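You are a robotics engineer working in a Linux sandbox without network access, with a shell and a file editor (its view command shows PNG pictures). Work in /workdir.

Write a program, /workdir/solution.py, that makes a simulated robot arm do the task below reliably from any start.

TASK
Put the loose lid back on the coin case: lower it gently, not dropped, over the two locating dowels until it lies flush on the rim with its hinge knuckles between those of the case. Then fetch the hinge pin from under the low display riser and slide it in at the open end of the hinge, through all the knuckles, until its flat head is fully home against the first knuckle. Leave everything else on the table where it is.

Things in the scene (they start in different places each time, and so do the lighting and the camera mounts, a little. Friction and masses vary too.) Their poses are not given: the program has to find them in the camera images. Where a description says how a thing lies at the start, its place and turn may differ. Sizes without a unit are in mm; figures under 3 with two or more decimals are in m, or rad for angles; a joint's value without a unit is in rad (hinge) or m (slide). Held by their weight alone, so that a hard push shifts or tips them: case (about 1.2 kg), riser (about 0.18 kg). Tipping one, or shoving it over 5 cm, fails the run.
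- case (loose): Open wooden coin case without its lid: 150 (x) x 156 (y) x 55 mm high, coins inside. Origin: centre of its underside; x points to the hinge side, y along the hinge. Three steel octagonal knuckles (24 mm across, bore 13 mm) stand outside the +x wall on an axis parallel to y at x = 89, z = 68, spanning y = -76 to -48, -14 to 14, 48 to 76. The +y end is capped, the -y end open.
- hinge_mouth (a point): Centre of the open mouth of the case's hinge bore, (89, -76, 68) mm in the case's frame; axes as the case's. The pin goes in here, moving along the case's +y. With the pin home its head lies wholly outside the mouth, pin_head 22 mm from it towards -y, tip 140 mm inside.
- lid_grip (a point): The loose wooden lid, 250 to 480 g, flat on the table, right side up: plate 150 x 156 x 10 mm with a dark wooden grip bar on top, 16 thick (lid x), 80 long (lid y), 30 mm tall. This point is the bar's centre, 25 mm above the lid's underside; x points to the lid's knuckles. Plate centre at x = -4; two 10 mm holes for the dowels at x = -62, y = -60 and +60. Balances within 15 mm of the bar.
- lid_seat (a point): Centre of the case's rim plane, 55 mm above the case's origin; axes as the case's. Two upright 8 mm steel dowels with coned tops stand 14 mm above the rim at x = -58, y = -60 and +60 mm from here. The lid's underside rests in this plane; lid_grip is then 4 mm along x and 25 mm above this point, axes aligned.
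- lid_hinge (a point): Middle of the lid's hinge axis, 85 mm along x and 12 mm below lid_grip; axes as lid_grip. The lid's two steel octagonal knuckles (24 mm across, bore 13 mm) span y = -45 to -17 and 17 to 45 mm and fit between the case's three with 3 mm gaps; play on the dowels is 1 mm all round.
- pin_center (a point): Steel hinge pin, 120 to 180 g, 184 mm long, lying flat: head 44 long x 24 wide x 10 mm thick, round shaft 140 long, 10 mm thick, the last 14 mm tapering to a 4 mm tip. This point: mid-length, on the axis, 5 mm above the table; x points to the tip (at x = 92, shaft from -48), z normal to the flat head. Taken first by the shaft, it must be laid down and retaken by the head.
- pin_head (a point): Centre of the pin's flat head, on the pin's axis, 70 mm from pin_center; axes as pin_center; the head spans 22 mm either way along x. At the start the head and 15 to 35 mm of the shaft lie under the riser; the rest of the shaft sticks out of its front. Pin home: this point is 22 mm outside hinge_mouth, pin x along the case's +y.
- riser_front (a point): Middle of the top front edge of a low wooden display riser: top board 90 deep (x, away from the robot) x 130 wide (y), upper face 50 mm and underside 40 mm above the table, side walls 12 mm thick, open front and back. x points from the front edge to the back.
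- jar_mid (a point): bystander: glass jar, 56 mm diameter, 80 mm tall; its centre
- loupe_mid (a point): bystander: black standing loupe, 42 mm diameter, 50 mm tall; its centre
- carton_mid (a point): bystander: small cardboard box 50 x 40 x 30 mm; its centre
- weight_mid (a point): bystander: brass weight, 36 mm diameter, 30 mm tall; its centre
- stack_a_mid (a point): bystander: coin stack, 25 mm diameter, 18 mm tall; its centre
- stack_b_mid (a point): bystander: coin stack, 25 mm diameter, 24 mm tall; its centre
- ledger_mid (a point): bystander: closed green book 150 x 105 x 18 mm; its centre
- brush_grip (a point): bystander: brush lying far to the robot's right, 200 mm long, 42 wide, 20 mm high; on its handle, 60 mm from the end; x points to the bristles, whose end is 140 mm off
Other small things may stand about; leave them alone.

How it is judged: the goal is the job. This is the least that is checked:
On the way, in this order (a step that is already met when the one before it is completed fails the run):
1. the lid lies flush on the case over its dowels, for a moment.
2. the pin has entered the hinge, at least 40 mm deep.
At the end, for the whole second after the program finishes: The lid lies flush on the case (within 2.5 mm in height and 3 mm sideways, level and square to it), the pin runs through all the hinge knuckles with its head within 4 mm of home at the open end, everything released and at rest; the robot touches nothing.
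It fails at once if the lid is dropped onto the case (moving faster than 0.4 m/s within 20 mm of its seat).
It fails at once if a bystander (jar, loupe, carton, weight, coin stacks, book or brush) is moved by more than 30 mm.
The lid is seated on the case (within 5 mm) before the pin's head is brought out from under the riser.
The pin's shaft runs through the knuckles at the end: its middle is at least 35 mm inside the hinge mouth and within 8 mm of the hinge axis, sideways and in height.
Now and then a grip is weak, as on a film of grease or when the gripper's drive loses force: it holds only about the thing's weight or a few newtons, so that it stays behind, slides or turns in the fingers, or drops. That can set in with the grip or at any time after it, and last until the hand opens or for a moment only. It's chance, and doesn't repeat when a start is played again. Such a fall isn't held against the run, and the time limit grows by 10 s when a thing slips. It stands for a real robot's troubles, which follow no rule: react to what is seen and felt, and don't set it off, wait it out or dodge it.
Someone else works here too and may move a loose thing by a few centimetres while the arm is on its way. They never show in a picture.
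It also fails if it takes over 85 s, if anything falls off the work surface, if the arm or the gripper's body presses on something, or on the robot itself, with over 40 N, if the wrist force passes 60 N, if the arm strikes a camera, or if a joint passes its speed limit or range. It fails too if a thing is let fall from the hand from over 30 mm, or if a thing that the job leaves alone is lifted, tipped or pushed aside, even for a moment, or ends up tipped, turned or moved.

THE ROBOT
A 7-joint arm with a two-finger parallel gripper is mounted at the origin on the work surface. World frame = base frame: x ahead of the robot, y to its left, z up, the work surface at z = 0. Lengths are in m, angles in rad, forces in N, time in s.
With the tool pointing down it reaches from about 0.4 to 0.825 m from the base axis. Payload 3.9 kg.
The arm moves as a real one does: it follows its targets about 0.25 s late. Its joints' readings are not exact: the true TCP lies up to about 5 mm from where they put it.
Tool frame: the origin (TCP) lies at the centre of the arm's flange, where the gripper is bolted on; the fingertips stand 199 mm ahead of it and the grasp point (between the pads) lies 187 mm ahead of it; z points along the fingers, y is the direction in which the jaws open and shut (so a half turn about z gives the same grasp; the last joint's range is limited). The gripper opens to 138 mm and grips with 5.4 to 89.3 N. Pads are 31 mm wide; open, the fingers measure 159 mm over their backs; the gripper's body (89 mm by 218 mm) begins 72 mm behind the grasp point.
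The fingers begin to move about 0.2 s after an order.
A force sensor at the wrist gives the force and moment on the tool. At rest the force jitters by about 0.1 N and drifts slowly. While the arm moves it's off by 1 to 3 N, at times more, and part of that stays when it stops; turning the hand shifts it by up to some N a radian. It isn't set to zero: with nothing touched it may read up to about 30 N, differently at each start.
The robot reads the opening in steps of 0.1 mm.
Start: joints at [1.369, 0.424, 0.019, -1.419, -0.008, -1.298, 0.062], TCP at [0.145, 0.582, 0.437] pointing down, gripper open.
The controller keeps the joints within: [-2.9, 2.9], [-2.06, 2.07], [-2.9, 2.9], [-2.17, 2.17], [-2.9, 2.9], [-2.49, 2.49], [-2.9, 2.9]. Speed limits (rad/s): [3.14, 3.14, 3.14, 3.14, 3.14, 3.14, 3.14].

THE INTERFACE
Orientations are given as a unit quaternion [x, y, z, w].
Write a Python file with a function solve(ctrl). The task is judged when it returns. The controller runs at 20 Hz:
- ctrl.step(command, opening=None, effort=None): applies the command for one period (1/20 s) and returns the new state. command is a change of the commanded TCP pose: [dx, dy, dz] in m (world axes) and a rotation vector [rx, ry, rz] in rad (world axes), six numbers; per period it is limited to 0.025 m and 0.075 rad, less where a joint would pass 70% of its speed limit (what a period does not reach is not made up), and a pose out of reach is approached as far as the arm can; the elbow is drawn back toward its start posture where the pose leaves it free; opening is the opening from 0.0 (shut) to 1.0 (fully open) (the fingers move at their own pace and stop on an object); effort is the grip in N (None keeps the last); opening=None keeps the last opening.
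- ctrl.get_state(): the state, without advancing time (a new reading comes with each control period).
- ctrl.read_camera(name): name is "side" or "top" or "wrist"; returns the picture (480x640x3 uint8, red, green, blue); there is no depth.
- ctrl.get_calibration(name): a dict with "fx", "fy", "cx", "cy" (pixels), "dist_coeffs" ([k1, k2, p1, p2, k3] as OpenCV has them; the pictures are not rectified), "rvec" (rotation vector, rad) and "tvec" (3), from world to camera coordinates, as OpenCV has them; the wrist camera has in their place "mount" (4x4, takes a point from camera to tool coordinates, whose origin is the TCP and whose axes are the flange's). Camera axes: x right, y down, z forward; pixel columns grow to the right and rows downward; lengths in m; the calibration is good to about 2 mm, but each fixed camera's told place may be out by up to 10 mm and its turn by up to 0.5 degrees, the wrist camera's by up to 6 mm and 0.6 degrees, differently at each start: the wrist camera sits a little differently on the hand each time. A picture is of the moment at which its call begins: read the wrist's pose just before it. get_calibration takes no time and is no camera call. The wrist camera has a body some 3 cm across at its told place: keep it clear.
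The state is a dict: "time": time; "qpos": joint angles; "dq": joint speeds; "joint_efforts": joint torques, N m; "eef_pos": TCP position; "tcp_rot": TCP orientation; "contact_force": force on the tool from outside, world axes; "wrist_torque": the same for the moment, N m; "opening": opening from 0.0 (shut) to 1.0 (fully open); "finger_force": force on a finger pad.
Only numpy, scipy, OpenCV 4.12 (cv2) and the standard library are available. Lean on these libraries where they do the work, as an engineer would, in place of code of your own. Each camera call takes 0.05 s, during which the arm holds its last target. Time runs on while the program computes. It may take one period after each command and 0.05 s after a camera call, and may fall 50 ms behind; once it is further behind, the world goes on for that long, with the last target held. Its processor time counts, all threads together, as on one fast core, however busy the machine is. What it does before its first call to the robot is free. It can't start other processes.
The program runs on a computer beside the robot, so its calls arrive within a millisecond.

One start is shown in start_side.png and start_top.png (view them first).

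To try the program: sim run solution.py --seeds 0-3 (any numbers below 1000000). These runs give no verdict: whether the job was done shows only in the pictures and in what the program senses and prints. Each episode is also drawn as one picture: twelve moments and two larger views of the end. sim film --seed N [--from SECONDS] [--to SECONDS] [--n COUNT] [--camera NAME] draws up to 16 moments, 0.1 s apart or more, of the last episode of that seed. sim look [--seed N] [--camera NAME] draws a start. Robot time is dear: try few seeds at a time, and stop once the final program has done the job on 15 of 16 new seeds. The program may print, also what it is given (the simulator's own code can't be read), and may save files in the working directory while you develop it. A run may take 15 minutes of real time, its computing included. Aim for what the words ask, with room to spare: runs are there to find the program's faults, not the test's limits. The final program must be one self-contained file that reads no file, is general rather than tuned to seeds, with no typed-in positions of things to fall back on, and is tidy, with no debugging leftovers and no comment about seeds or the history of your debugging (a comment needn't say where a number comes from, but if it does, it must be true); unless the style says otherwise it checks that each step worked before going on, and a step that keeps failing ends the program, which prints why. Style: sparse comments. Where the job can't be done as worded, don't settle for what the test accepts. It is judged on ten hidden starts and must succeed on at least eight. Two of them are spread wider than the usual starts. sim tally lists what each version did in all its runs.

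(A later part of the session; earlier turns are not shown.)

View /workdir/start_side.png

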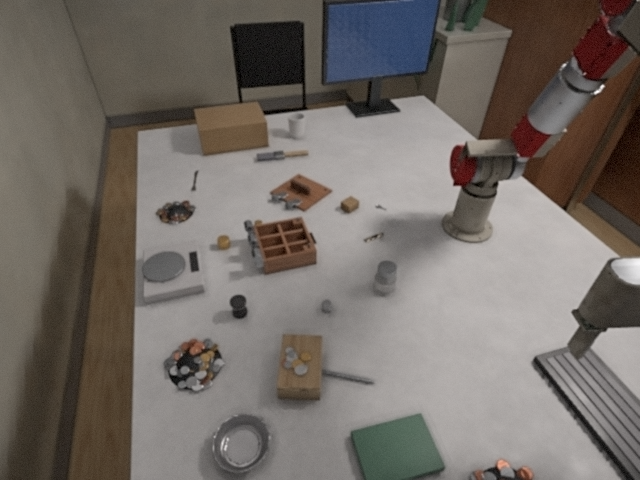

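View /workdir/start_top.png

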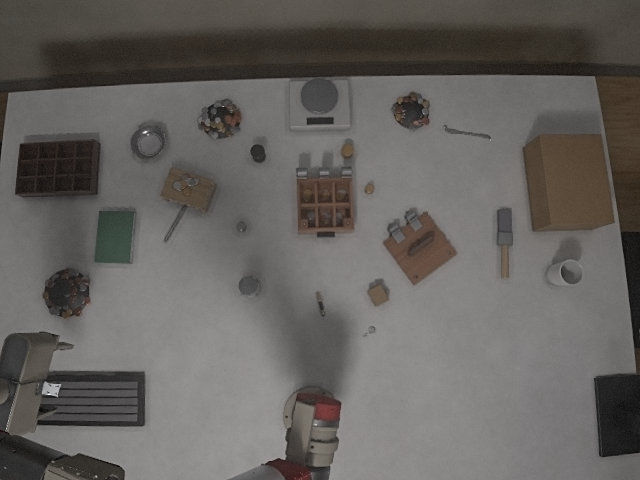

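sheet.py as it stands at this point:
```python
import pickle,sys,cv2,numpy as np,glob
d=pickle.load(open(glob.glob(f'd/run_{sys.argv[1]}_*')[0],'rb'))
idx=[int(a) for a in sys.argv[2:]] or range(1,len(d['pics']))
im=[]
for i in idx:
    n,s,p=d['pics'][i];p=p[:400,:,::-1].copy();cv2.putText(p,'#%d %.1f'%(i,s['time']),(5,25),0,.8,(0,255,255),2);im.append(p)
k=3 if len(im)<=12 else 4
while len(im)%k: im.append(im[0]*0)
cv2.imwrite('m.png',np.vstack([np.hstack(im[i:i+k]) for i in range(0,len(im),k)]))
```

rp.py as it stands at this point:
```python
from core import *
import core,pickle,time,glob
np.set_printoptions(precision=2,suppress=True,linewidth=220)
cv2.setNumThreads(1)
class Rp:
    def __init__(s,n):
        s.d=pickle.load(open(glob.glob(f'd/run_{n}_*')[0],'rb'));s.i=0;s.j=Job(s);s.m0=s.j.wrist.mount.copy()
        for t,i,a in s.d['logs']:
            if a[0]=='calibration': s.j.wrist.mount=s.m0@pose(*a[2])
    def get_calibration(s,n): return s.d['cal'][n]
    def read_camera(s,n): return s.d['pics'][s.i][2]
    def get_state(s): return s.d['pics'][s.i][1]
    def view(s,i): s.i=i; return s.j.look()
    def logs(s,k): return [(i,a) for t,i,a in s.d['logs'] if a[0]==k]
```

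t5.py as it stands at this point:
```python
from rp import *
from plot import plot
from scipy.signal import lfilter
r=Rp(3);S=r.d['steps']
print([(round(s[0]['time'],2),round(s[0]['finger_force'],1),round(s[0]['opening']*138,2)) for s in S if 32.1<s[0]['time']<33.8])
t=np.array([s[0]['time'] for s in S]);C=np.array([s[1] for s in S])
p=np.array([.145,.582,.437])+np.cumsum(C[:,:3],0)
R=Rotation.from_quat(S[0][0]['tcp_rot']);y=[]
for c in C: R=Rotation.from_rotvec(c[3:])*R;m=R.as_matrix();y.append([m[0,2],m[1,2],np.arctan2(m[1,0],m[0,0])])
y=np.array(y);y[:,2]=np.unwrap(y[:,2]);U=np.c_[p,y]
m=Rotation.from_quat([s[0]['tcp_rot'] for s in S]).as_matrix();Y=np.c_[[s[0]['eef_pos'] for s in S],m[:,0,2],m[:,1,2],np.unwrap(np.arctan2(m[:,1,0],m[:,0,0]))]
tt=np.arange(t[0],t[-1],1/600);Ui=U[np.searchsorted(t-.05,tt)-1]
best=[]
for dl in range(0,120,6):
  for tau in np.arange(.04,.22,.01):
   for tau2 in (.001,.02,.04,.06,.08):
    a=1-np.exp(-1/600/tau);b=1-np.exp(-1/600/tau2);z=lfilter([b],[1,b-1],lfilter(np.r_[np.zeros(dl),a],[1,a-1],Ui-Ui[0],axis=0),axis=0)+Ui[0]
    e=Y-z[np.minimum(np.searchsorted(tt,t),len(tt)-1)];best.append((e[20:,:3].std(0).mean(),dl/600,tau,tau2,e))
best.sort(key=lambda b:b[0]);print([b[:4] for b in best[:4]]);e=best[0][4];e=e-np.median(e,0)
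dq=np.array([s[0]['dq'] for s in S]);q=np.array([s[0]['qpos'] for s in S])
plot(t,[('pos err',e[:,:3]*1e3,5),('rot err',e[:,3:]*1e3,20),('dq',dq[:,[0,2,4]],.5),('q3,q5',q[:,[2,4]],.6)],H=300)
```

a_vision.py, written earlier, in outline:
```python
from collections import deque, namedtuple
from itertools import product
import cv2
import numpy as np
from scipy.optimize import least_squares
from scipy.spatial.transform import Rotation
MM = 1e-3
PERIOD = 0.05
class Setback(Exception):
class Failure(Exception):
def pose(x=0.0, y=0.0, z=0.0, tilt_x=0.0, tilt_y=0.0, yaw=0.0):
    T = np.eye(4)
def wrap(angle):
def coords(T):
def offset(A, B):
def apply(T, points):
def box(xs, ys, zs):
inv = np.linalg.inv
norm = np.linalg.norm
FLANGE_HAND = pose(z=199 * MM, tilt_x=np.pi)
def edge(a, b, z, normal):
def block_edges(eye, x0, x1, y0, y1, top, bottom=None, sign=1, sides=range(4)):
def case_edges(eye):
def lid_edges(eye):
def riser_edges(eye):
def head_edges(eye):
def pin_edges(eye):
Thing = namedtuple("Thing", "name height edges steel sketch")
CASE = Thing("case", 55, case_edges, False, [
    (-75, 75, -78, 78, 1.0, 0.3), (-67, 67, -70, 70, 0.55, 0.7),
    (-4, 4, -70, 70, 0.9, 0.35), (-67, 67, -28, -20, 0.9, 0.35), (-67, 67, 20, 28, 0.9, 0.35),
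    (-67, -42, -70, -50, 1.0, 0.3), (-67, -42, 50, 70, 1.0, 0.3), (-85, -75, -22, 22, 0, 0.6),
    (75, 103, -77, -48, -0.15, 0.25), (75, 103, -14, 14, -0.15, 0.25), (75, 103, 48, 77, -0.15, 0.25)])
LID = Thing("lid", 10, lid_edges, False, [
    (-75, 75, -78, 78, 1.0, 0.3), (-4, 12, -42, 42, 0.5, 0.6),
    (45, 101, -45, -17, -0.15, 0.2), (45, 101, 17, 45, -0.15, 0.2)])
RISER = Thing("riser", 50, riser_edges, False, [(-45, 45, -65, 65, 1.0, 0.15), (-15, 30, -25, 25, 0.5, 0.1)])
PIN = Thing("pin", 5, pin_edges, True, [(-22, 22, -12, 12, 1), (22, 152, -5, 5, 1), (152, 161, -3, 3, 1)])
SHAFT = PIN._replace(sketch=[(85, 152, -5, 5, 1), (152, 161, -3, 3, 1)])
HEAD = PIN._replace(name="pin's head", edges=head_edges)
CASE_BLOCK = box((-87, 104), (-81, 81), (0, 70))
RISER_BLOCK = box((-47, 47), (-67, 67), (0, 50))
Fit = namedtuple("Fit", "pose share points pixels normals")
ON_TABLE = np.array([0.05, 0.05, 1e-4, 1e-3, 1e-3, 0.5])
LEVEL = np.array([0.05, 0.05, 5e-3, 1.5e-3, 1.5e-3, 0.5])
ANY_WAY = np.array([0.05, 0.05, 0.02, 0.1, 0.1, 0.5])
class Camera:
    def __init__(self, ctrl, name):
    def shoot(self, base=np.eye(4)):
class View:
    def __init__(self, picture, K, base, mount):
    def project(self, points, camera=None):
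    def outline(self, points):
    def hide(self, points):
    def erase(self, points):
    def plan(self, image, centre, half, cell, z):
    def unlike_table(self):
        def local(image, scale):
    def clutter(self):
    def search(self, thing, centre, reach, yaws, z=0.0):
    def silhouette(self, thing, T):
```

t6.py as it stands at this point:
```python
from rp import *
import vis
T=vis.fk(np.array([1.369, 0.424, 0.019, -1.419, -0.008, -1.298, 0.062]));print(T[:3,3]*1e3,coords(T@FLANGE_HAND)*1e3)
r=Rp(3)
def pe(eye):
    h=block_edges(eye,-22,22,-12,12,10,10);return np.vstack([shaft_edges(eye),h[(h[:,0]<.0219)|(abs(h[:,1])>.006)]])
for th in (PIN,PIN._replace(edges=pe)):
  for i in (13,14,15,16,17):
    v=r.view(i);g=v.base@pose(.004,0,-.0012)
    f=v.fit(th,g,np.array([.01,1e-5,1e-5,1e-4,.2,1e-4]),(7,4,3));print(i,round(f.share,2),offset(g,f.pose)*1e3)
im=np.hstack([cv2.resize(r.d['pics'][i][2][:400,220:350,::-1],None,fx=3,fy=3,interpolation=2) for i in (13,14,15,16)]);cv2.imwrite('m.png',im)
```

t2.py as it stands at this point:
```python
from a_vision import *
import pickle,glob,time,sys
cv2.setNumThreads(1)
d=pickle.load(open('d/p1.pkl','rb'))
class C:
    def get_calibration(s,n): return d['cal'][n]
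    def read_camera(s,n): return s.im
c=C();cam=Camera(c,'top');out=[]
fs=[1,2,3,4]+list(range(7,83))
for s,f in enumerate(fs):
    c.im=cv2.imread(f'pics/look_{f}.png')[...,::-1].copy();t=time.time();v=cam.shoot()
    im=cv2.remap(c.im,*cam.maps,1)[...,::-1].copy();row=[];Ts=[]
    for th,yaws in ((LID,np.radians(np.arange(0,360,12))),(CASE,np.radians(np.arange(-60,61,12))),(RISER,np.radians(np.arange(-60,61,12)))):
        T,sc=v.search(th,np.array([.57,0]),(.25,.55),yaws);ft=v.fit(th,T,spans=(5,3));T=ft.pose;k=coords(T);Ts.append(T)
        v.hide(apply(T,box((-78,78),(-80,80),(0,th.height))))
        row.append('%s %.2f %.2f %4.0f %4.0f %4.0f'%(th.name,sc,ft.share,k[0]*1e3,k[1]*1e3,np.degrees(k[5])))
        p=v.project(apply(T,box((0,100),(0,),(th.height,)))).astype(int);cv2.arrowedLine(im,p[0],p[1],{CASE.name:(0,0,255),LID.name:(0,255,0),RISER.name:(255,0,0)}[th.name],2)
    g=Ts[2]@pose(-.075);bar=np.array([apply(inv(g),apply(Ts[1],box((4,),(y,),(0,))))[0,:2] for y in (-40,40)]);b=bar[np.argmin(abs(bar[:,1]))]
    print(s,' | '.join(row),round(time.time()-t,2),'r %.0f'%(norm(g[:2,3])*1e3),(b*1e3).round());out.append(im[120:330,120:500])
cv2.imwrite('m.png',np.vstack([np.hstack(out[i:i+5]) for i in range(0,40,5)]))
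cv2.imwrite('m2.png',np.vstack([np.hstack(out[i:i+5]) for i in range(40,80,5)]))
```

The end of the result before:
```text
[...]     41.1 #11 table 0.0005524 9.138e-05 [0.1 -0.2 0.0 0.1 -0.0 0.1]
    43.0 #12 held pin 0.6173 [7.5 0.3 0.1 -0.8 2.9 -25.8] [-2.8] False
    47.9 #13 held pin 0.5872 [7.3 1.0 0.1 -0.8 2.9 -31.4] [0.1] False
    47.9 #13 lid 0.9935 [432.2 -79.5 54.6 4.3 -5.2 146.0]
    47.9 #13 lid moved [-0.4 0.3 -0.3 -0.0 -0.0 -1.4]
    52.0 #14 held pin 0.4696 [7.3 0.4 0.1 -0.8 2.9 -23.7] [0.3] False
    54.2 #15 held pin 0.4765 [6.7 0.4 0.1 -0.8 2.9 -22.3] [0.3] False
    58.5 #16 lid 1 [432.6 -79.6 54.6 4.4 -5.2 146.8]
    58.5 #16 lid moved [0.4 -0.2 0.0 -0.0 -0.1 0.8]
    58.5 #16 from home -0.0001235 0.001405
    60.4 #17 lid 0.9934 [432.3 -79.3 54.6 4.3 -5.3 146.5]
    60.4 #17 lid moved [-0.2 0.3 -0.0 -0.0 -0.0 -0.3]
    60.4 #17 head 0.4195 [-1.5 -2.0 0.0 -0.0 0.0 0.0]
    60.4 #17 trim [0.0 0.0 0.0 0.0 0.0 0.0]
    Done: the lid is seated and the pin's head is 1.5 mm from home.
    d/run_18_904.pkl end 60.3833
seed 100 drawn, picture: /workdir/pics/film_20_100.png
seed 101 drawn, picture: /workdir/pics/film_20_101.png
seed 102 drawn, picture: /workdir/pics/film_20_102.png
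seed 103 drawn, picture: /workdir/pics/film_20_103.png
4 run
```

```bash
cd /workdir && sim tally | tail -3; python3 sheet.py 13 12 13 14 15 16 17 18 19; sim film --seed 58 --from 34 --to 84 --n 16 --camera top
```

View /workdir/m.png

View /workdir/pics/film_13_58.png

```text
version 11, inj_14.py: 1 runs, on seeds 52; peak wrist force 29 N, highest fall 94 mm, largest shift of a thing to be left alone 22 mm
version 12, dev.py: 4 runs, on seeds 100-103; peak wrist force 14 N, highest fall 1 mm, largest shift of a thing to be left alone 0 mm
The program as it stands hasn't run.
picture: /workdir/pics/part_2_58.png
```

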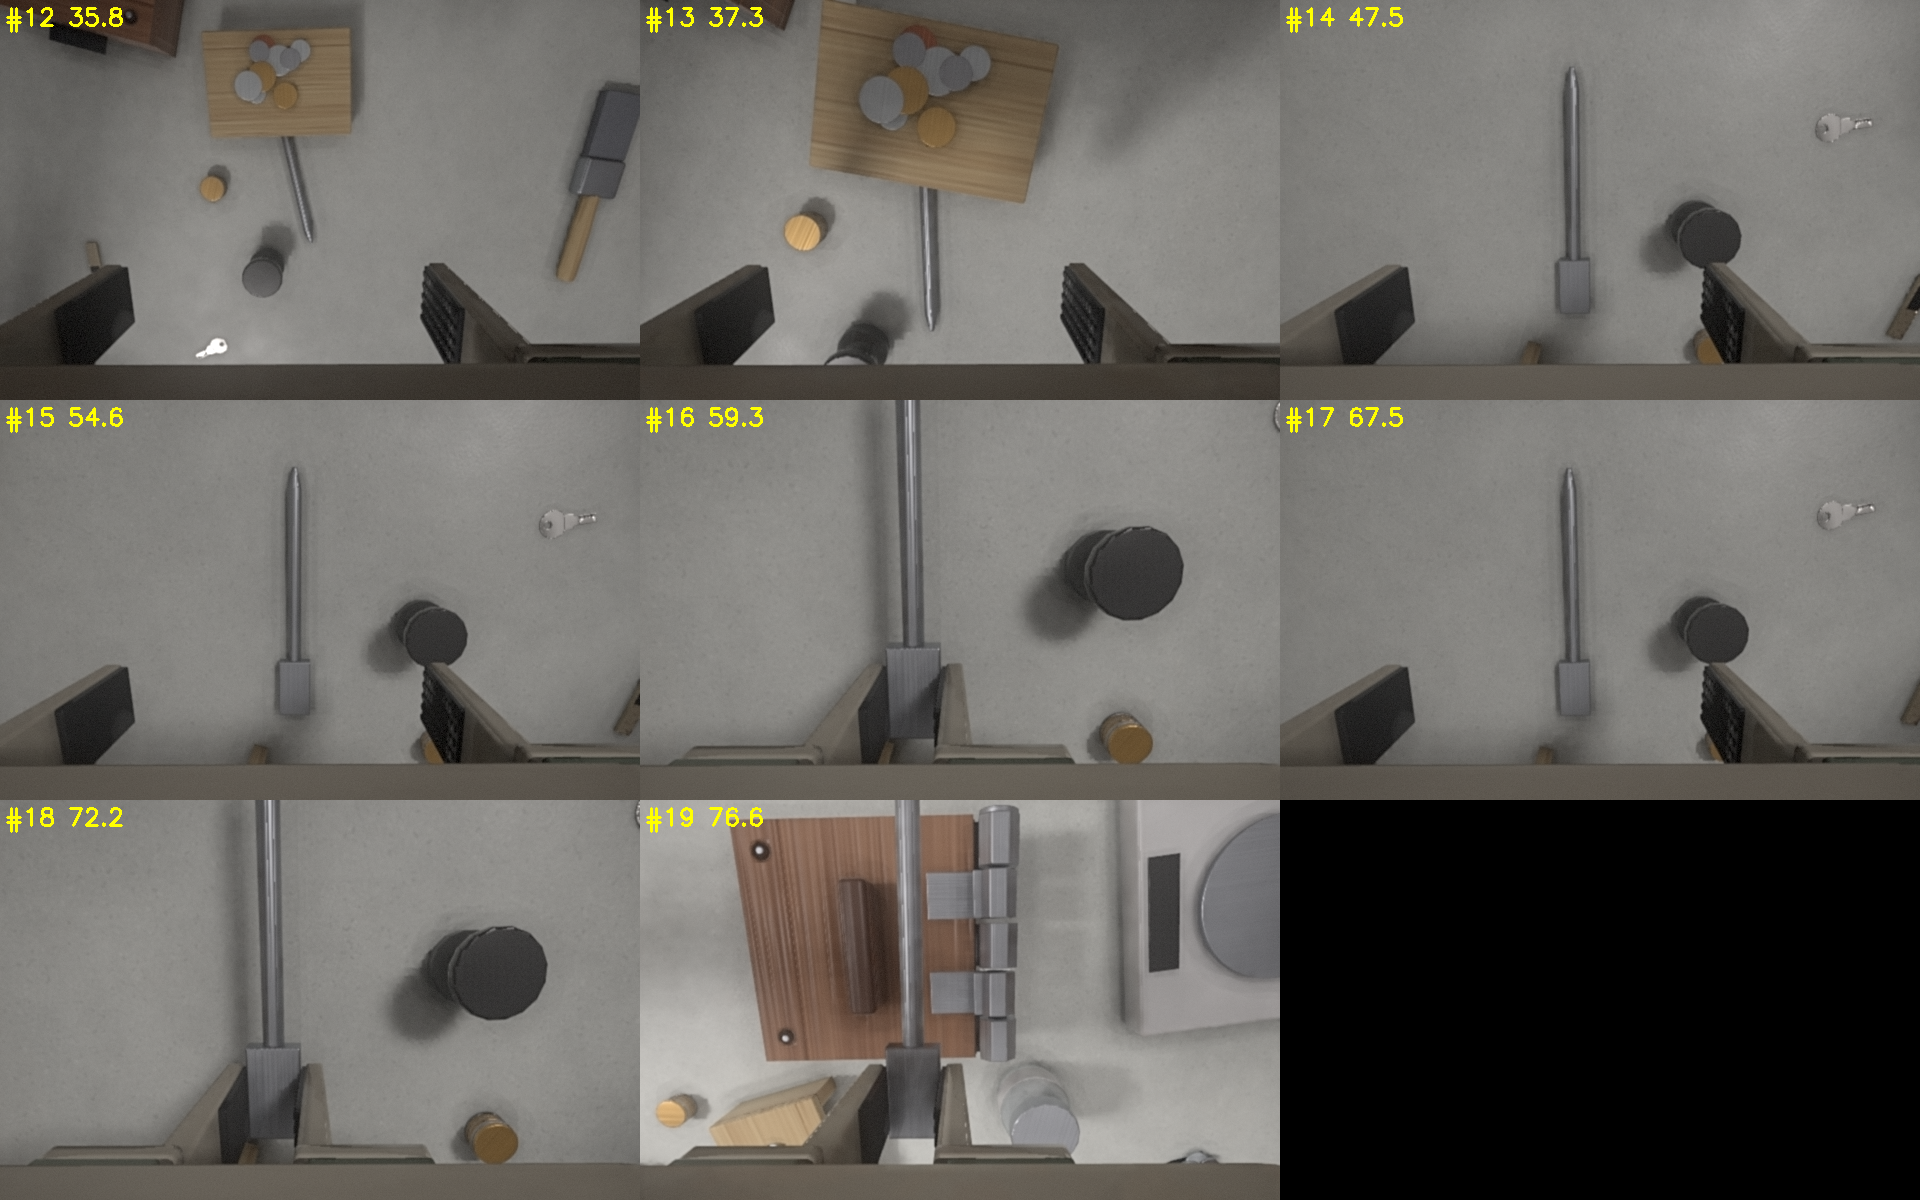

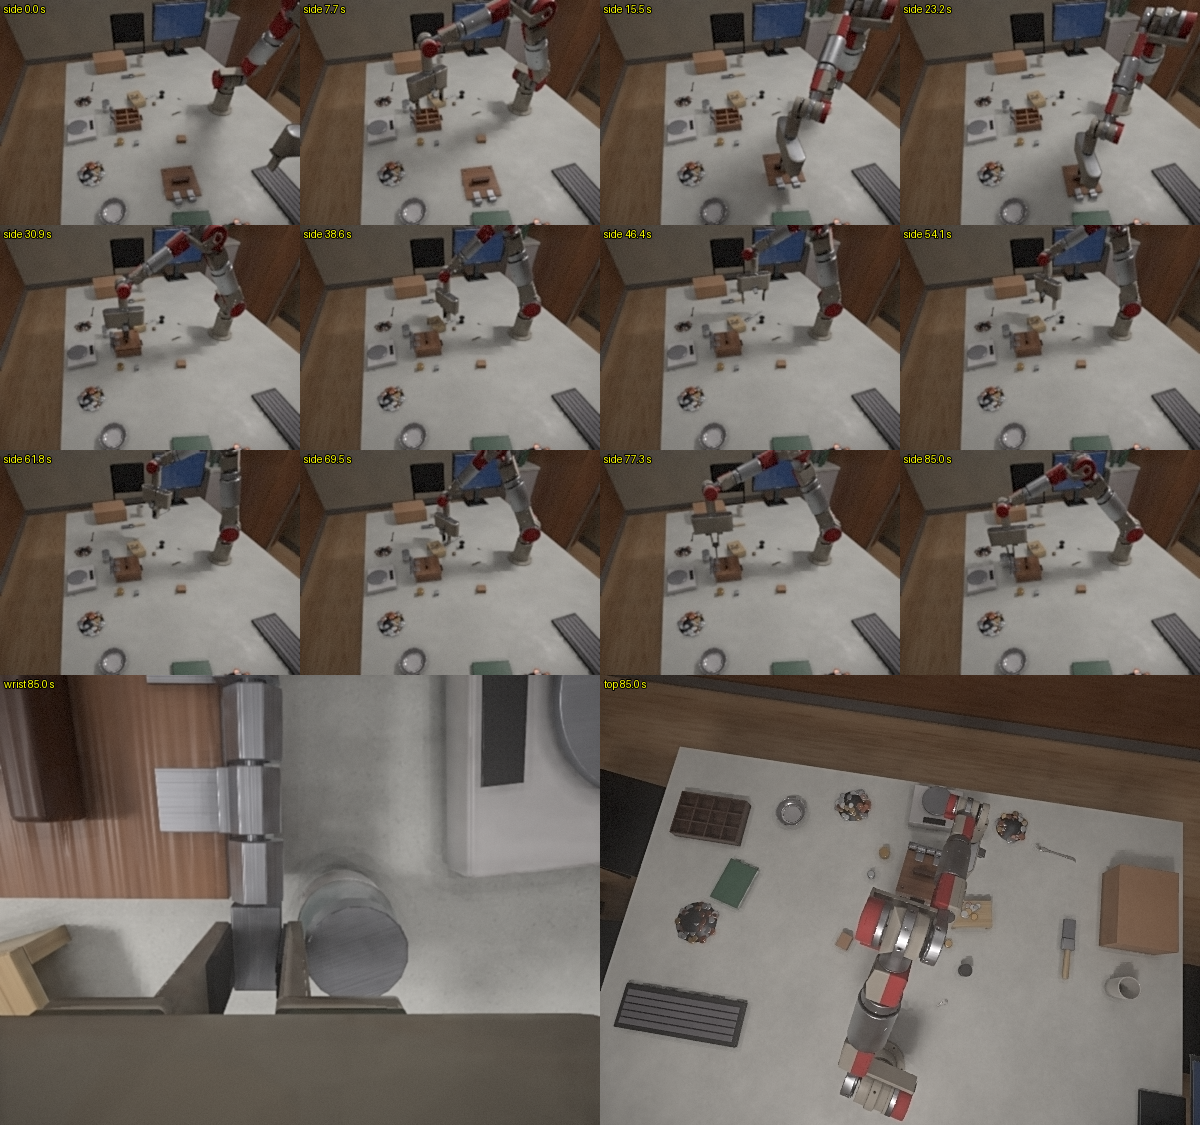

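```bash
cd /workdir && python3 - <<'EOF'
from rp import *
r=Rp(13)
case=pose(*r.logs('lid')[-1][1][2]); case[2,3]-=.055
out=[]
for i in (0,1,2,3,11,19,20,21):
    n,st,im=r.d['pics'][i]
    if n=='top':
        r.i=0; v=r.j.top.shoot(); img=cv2.remap(im,*r.j.top.maps,1)
    else: v=r.view(i); img=cv2.remap(im,*r.j.wrist.maps,1)
    c=(case@pose(.06,-.15))[:2,3]
    p=v.plan(img[...,::-1].copy(),c,.16,.0007,.080).copy()
    px=lambda P:((apply(case,np.array(P)*MM)[:,:2]-c)/.0007+p.shape[0]//2).astype(np.int32)
    cv2.polylines(p,[px([[89,-76,0],[89,-290,0]])],False,(0,0,255))
    for y in range(-100,-290,-50): cv2.polylines(p,[px([[59,y,0],[119,y,0]])],False,(0,0,255))
    cv2.polylines(p,[px([[75,-78,0],[-75,-78,0],[-75,78,0],[75,78,0]])],True,(0,255,0))
    out.append(p[::-1])
cv2.imwrite('m.png',np.vstack([np.hstack(out[:4]),np.hstack(out[4:])]))
EOF
```

View /workdir/m.png

```text
Traceback (most recent call last):
  File "<stdin>", line 9, in <module>
  File "/workdir/rp.py", line 13, in view
    def view(s,i): s.i=i; return s.j.look()
                                 ~~~~~~~~^^
  File "/workdir/core.py", line 648, in look
    arm.catch_up()
    ~~~~~~~~~~~~^^
  File "/workdir/core.py", line 449, in catch_up
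    self.wait(1)
    ~~~~~~~~~^^^
  File "/workdir/core.py", line 415, in wait
    self.step(self.goal)
    ~~~~~~~~~^^^^^^^^^^^
  File "/workdir/core.py", line 402, in step
    self.state = self.ctrl.step(share * np.r_[shift, turn], **self.jaws)
                 ^^^^^^^^^^^^^^
AttributeError: 'Rp' object has no attribute 'step'
```

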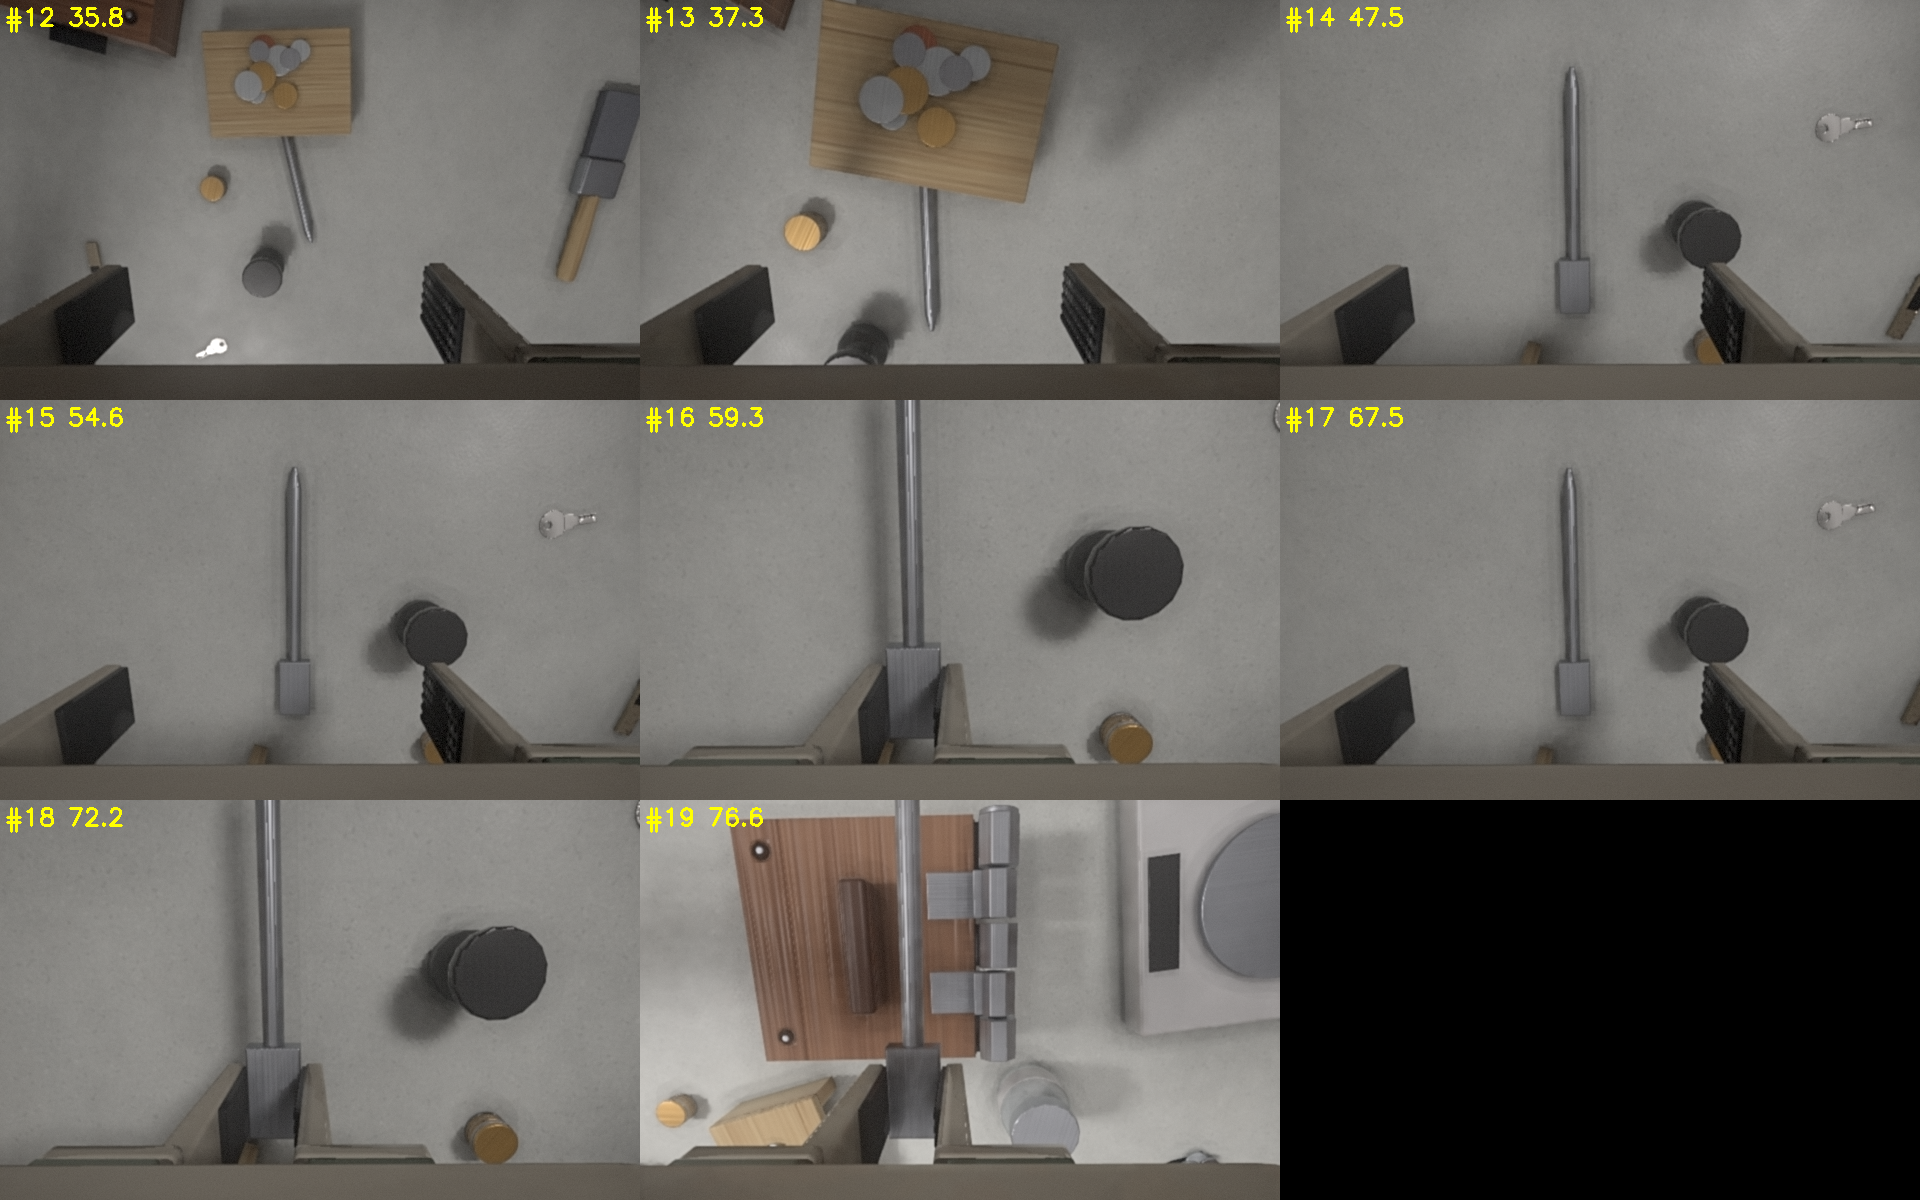

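```bash
cd /workdir && sed -i 's/s.j=Job(s);/s.j=Job(s);s.j.arm.catch_up=lambda:0;/' rp.py && cat > t5.py <<'EOF'
from rp import *
r=Rp(13)
case=pose(*r.logs('lid')[-1][1][2]); case[2,3]-=.055
out=[]
for i in (0,1,2,3,11,19,20,21):
    n,st,im=r.d['pics'][i]
    if n=='top':
        r.i=0; v=r.j.top.shoot(); img=cv2.remap(im,*r.j.top.maps,1)
    else: v=r.view(i); img=cv2.remap(im,*r.j.wrist.maps,1)
    c=(case@pose(.06,-.15))[:2,3]
    p=v.plan(img[...,::-1].copy(),c,.16,.0007,.080).copy()
    px=lambda P:((apply(case,np.array(P)*MM)[:,:2]-c)/.0007+p.shape[0]//2).astype(np.int32)
    cv2.polylines(p,[px([[89,-76,0],[89,-290,0]])],False,(0,0,255))
    for y in range(-100,-290,-50): cv2.polylines(p,[px([[59,y,0],[119,y,0]])],False,(0,0,255))
    cv2.polylines(p,[px([[75,-78,0],[-75,-78,0],[-75,78,0],[75,78,0]])],True,(0,255,0))
    out.append(p[::-1])
cv2.imwrite('m.png',np.vstack([np.hstack(out[:4]),np.hstack(out[4:])]))
EOF
python3 t5.py && echo ok
```

```text
ok
```

View /workdir/m.png

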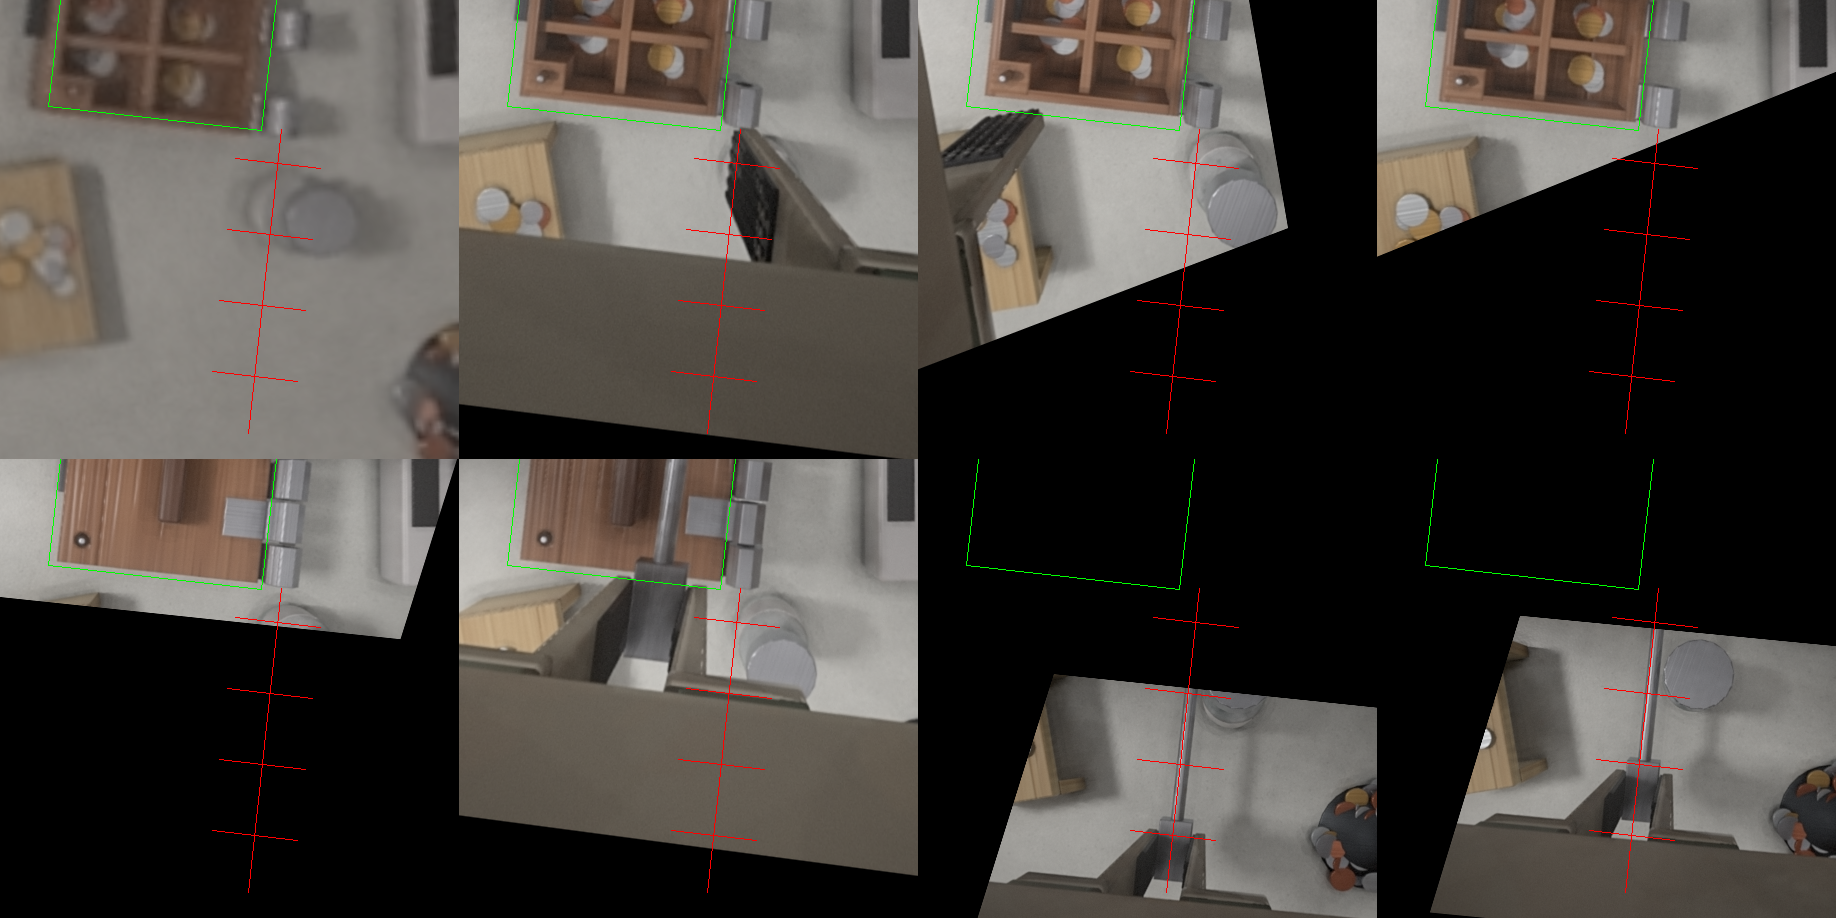

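```bash
cd /workdir && cat > t6.py <<'EOF'
from a_vision import *
import pickle
cv2.setNumThreads(1)
d=pickle.load(open('d/p1.pkl','rb'));R=np.load('R.npy')
class C:
    def get_calibration(s,n): return d['cal'][n]
c=C();cam=Camera(c,'top');out=[]
for s,f in enumerate([1,2,3,4]+list(range(7,83))):
    if R[s,12]>0: continue
    im=cv2.remap(cv2.imread(f'pics/look_{f}.png'),*cam.maps,1)
    case=pose(R[s,6],R[s,7],yaw=R[s,8])
    v=View(im[...,::-1].copy(),cam.K,inv(case),cam.mount)
    p=v.plan(im,np.array([.09,-.15]),(.13,.17),.0013,.078)
    p=cv2.convertScaleAbs(p,alpha=1.5,beta=-40)
    n=np.array(p.shape[1::-1])//2
    for dx in (-25,25): cv2.line(p,(n[0]+int(dx/1.3),n[1]+int(70/1.3)),(n[0]+int(dx/1.3),n[1]-int(135/1.3)),(0,0,255))
    p=p[::-1].copy(); cv2.putText(p,str(s),(3,16),0,.6,(0,255,255),2); out.append(p)
print(len(out))
while len(out)%9: out.append(out[0]*0)
cv2.imwrite('m.png',np.vstack([np.hstack(out[i:i+9]) for i in range(0,len(out),9)]))
EOF
python3 t6.py
```

View /workdir/m.png

```text
39
```

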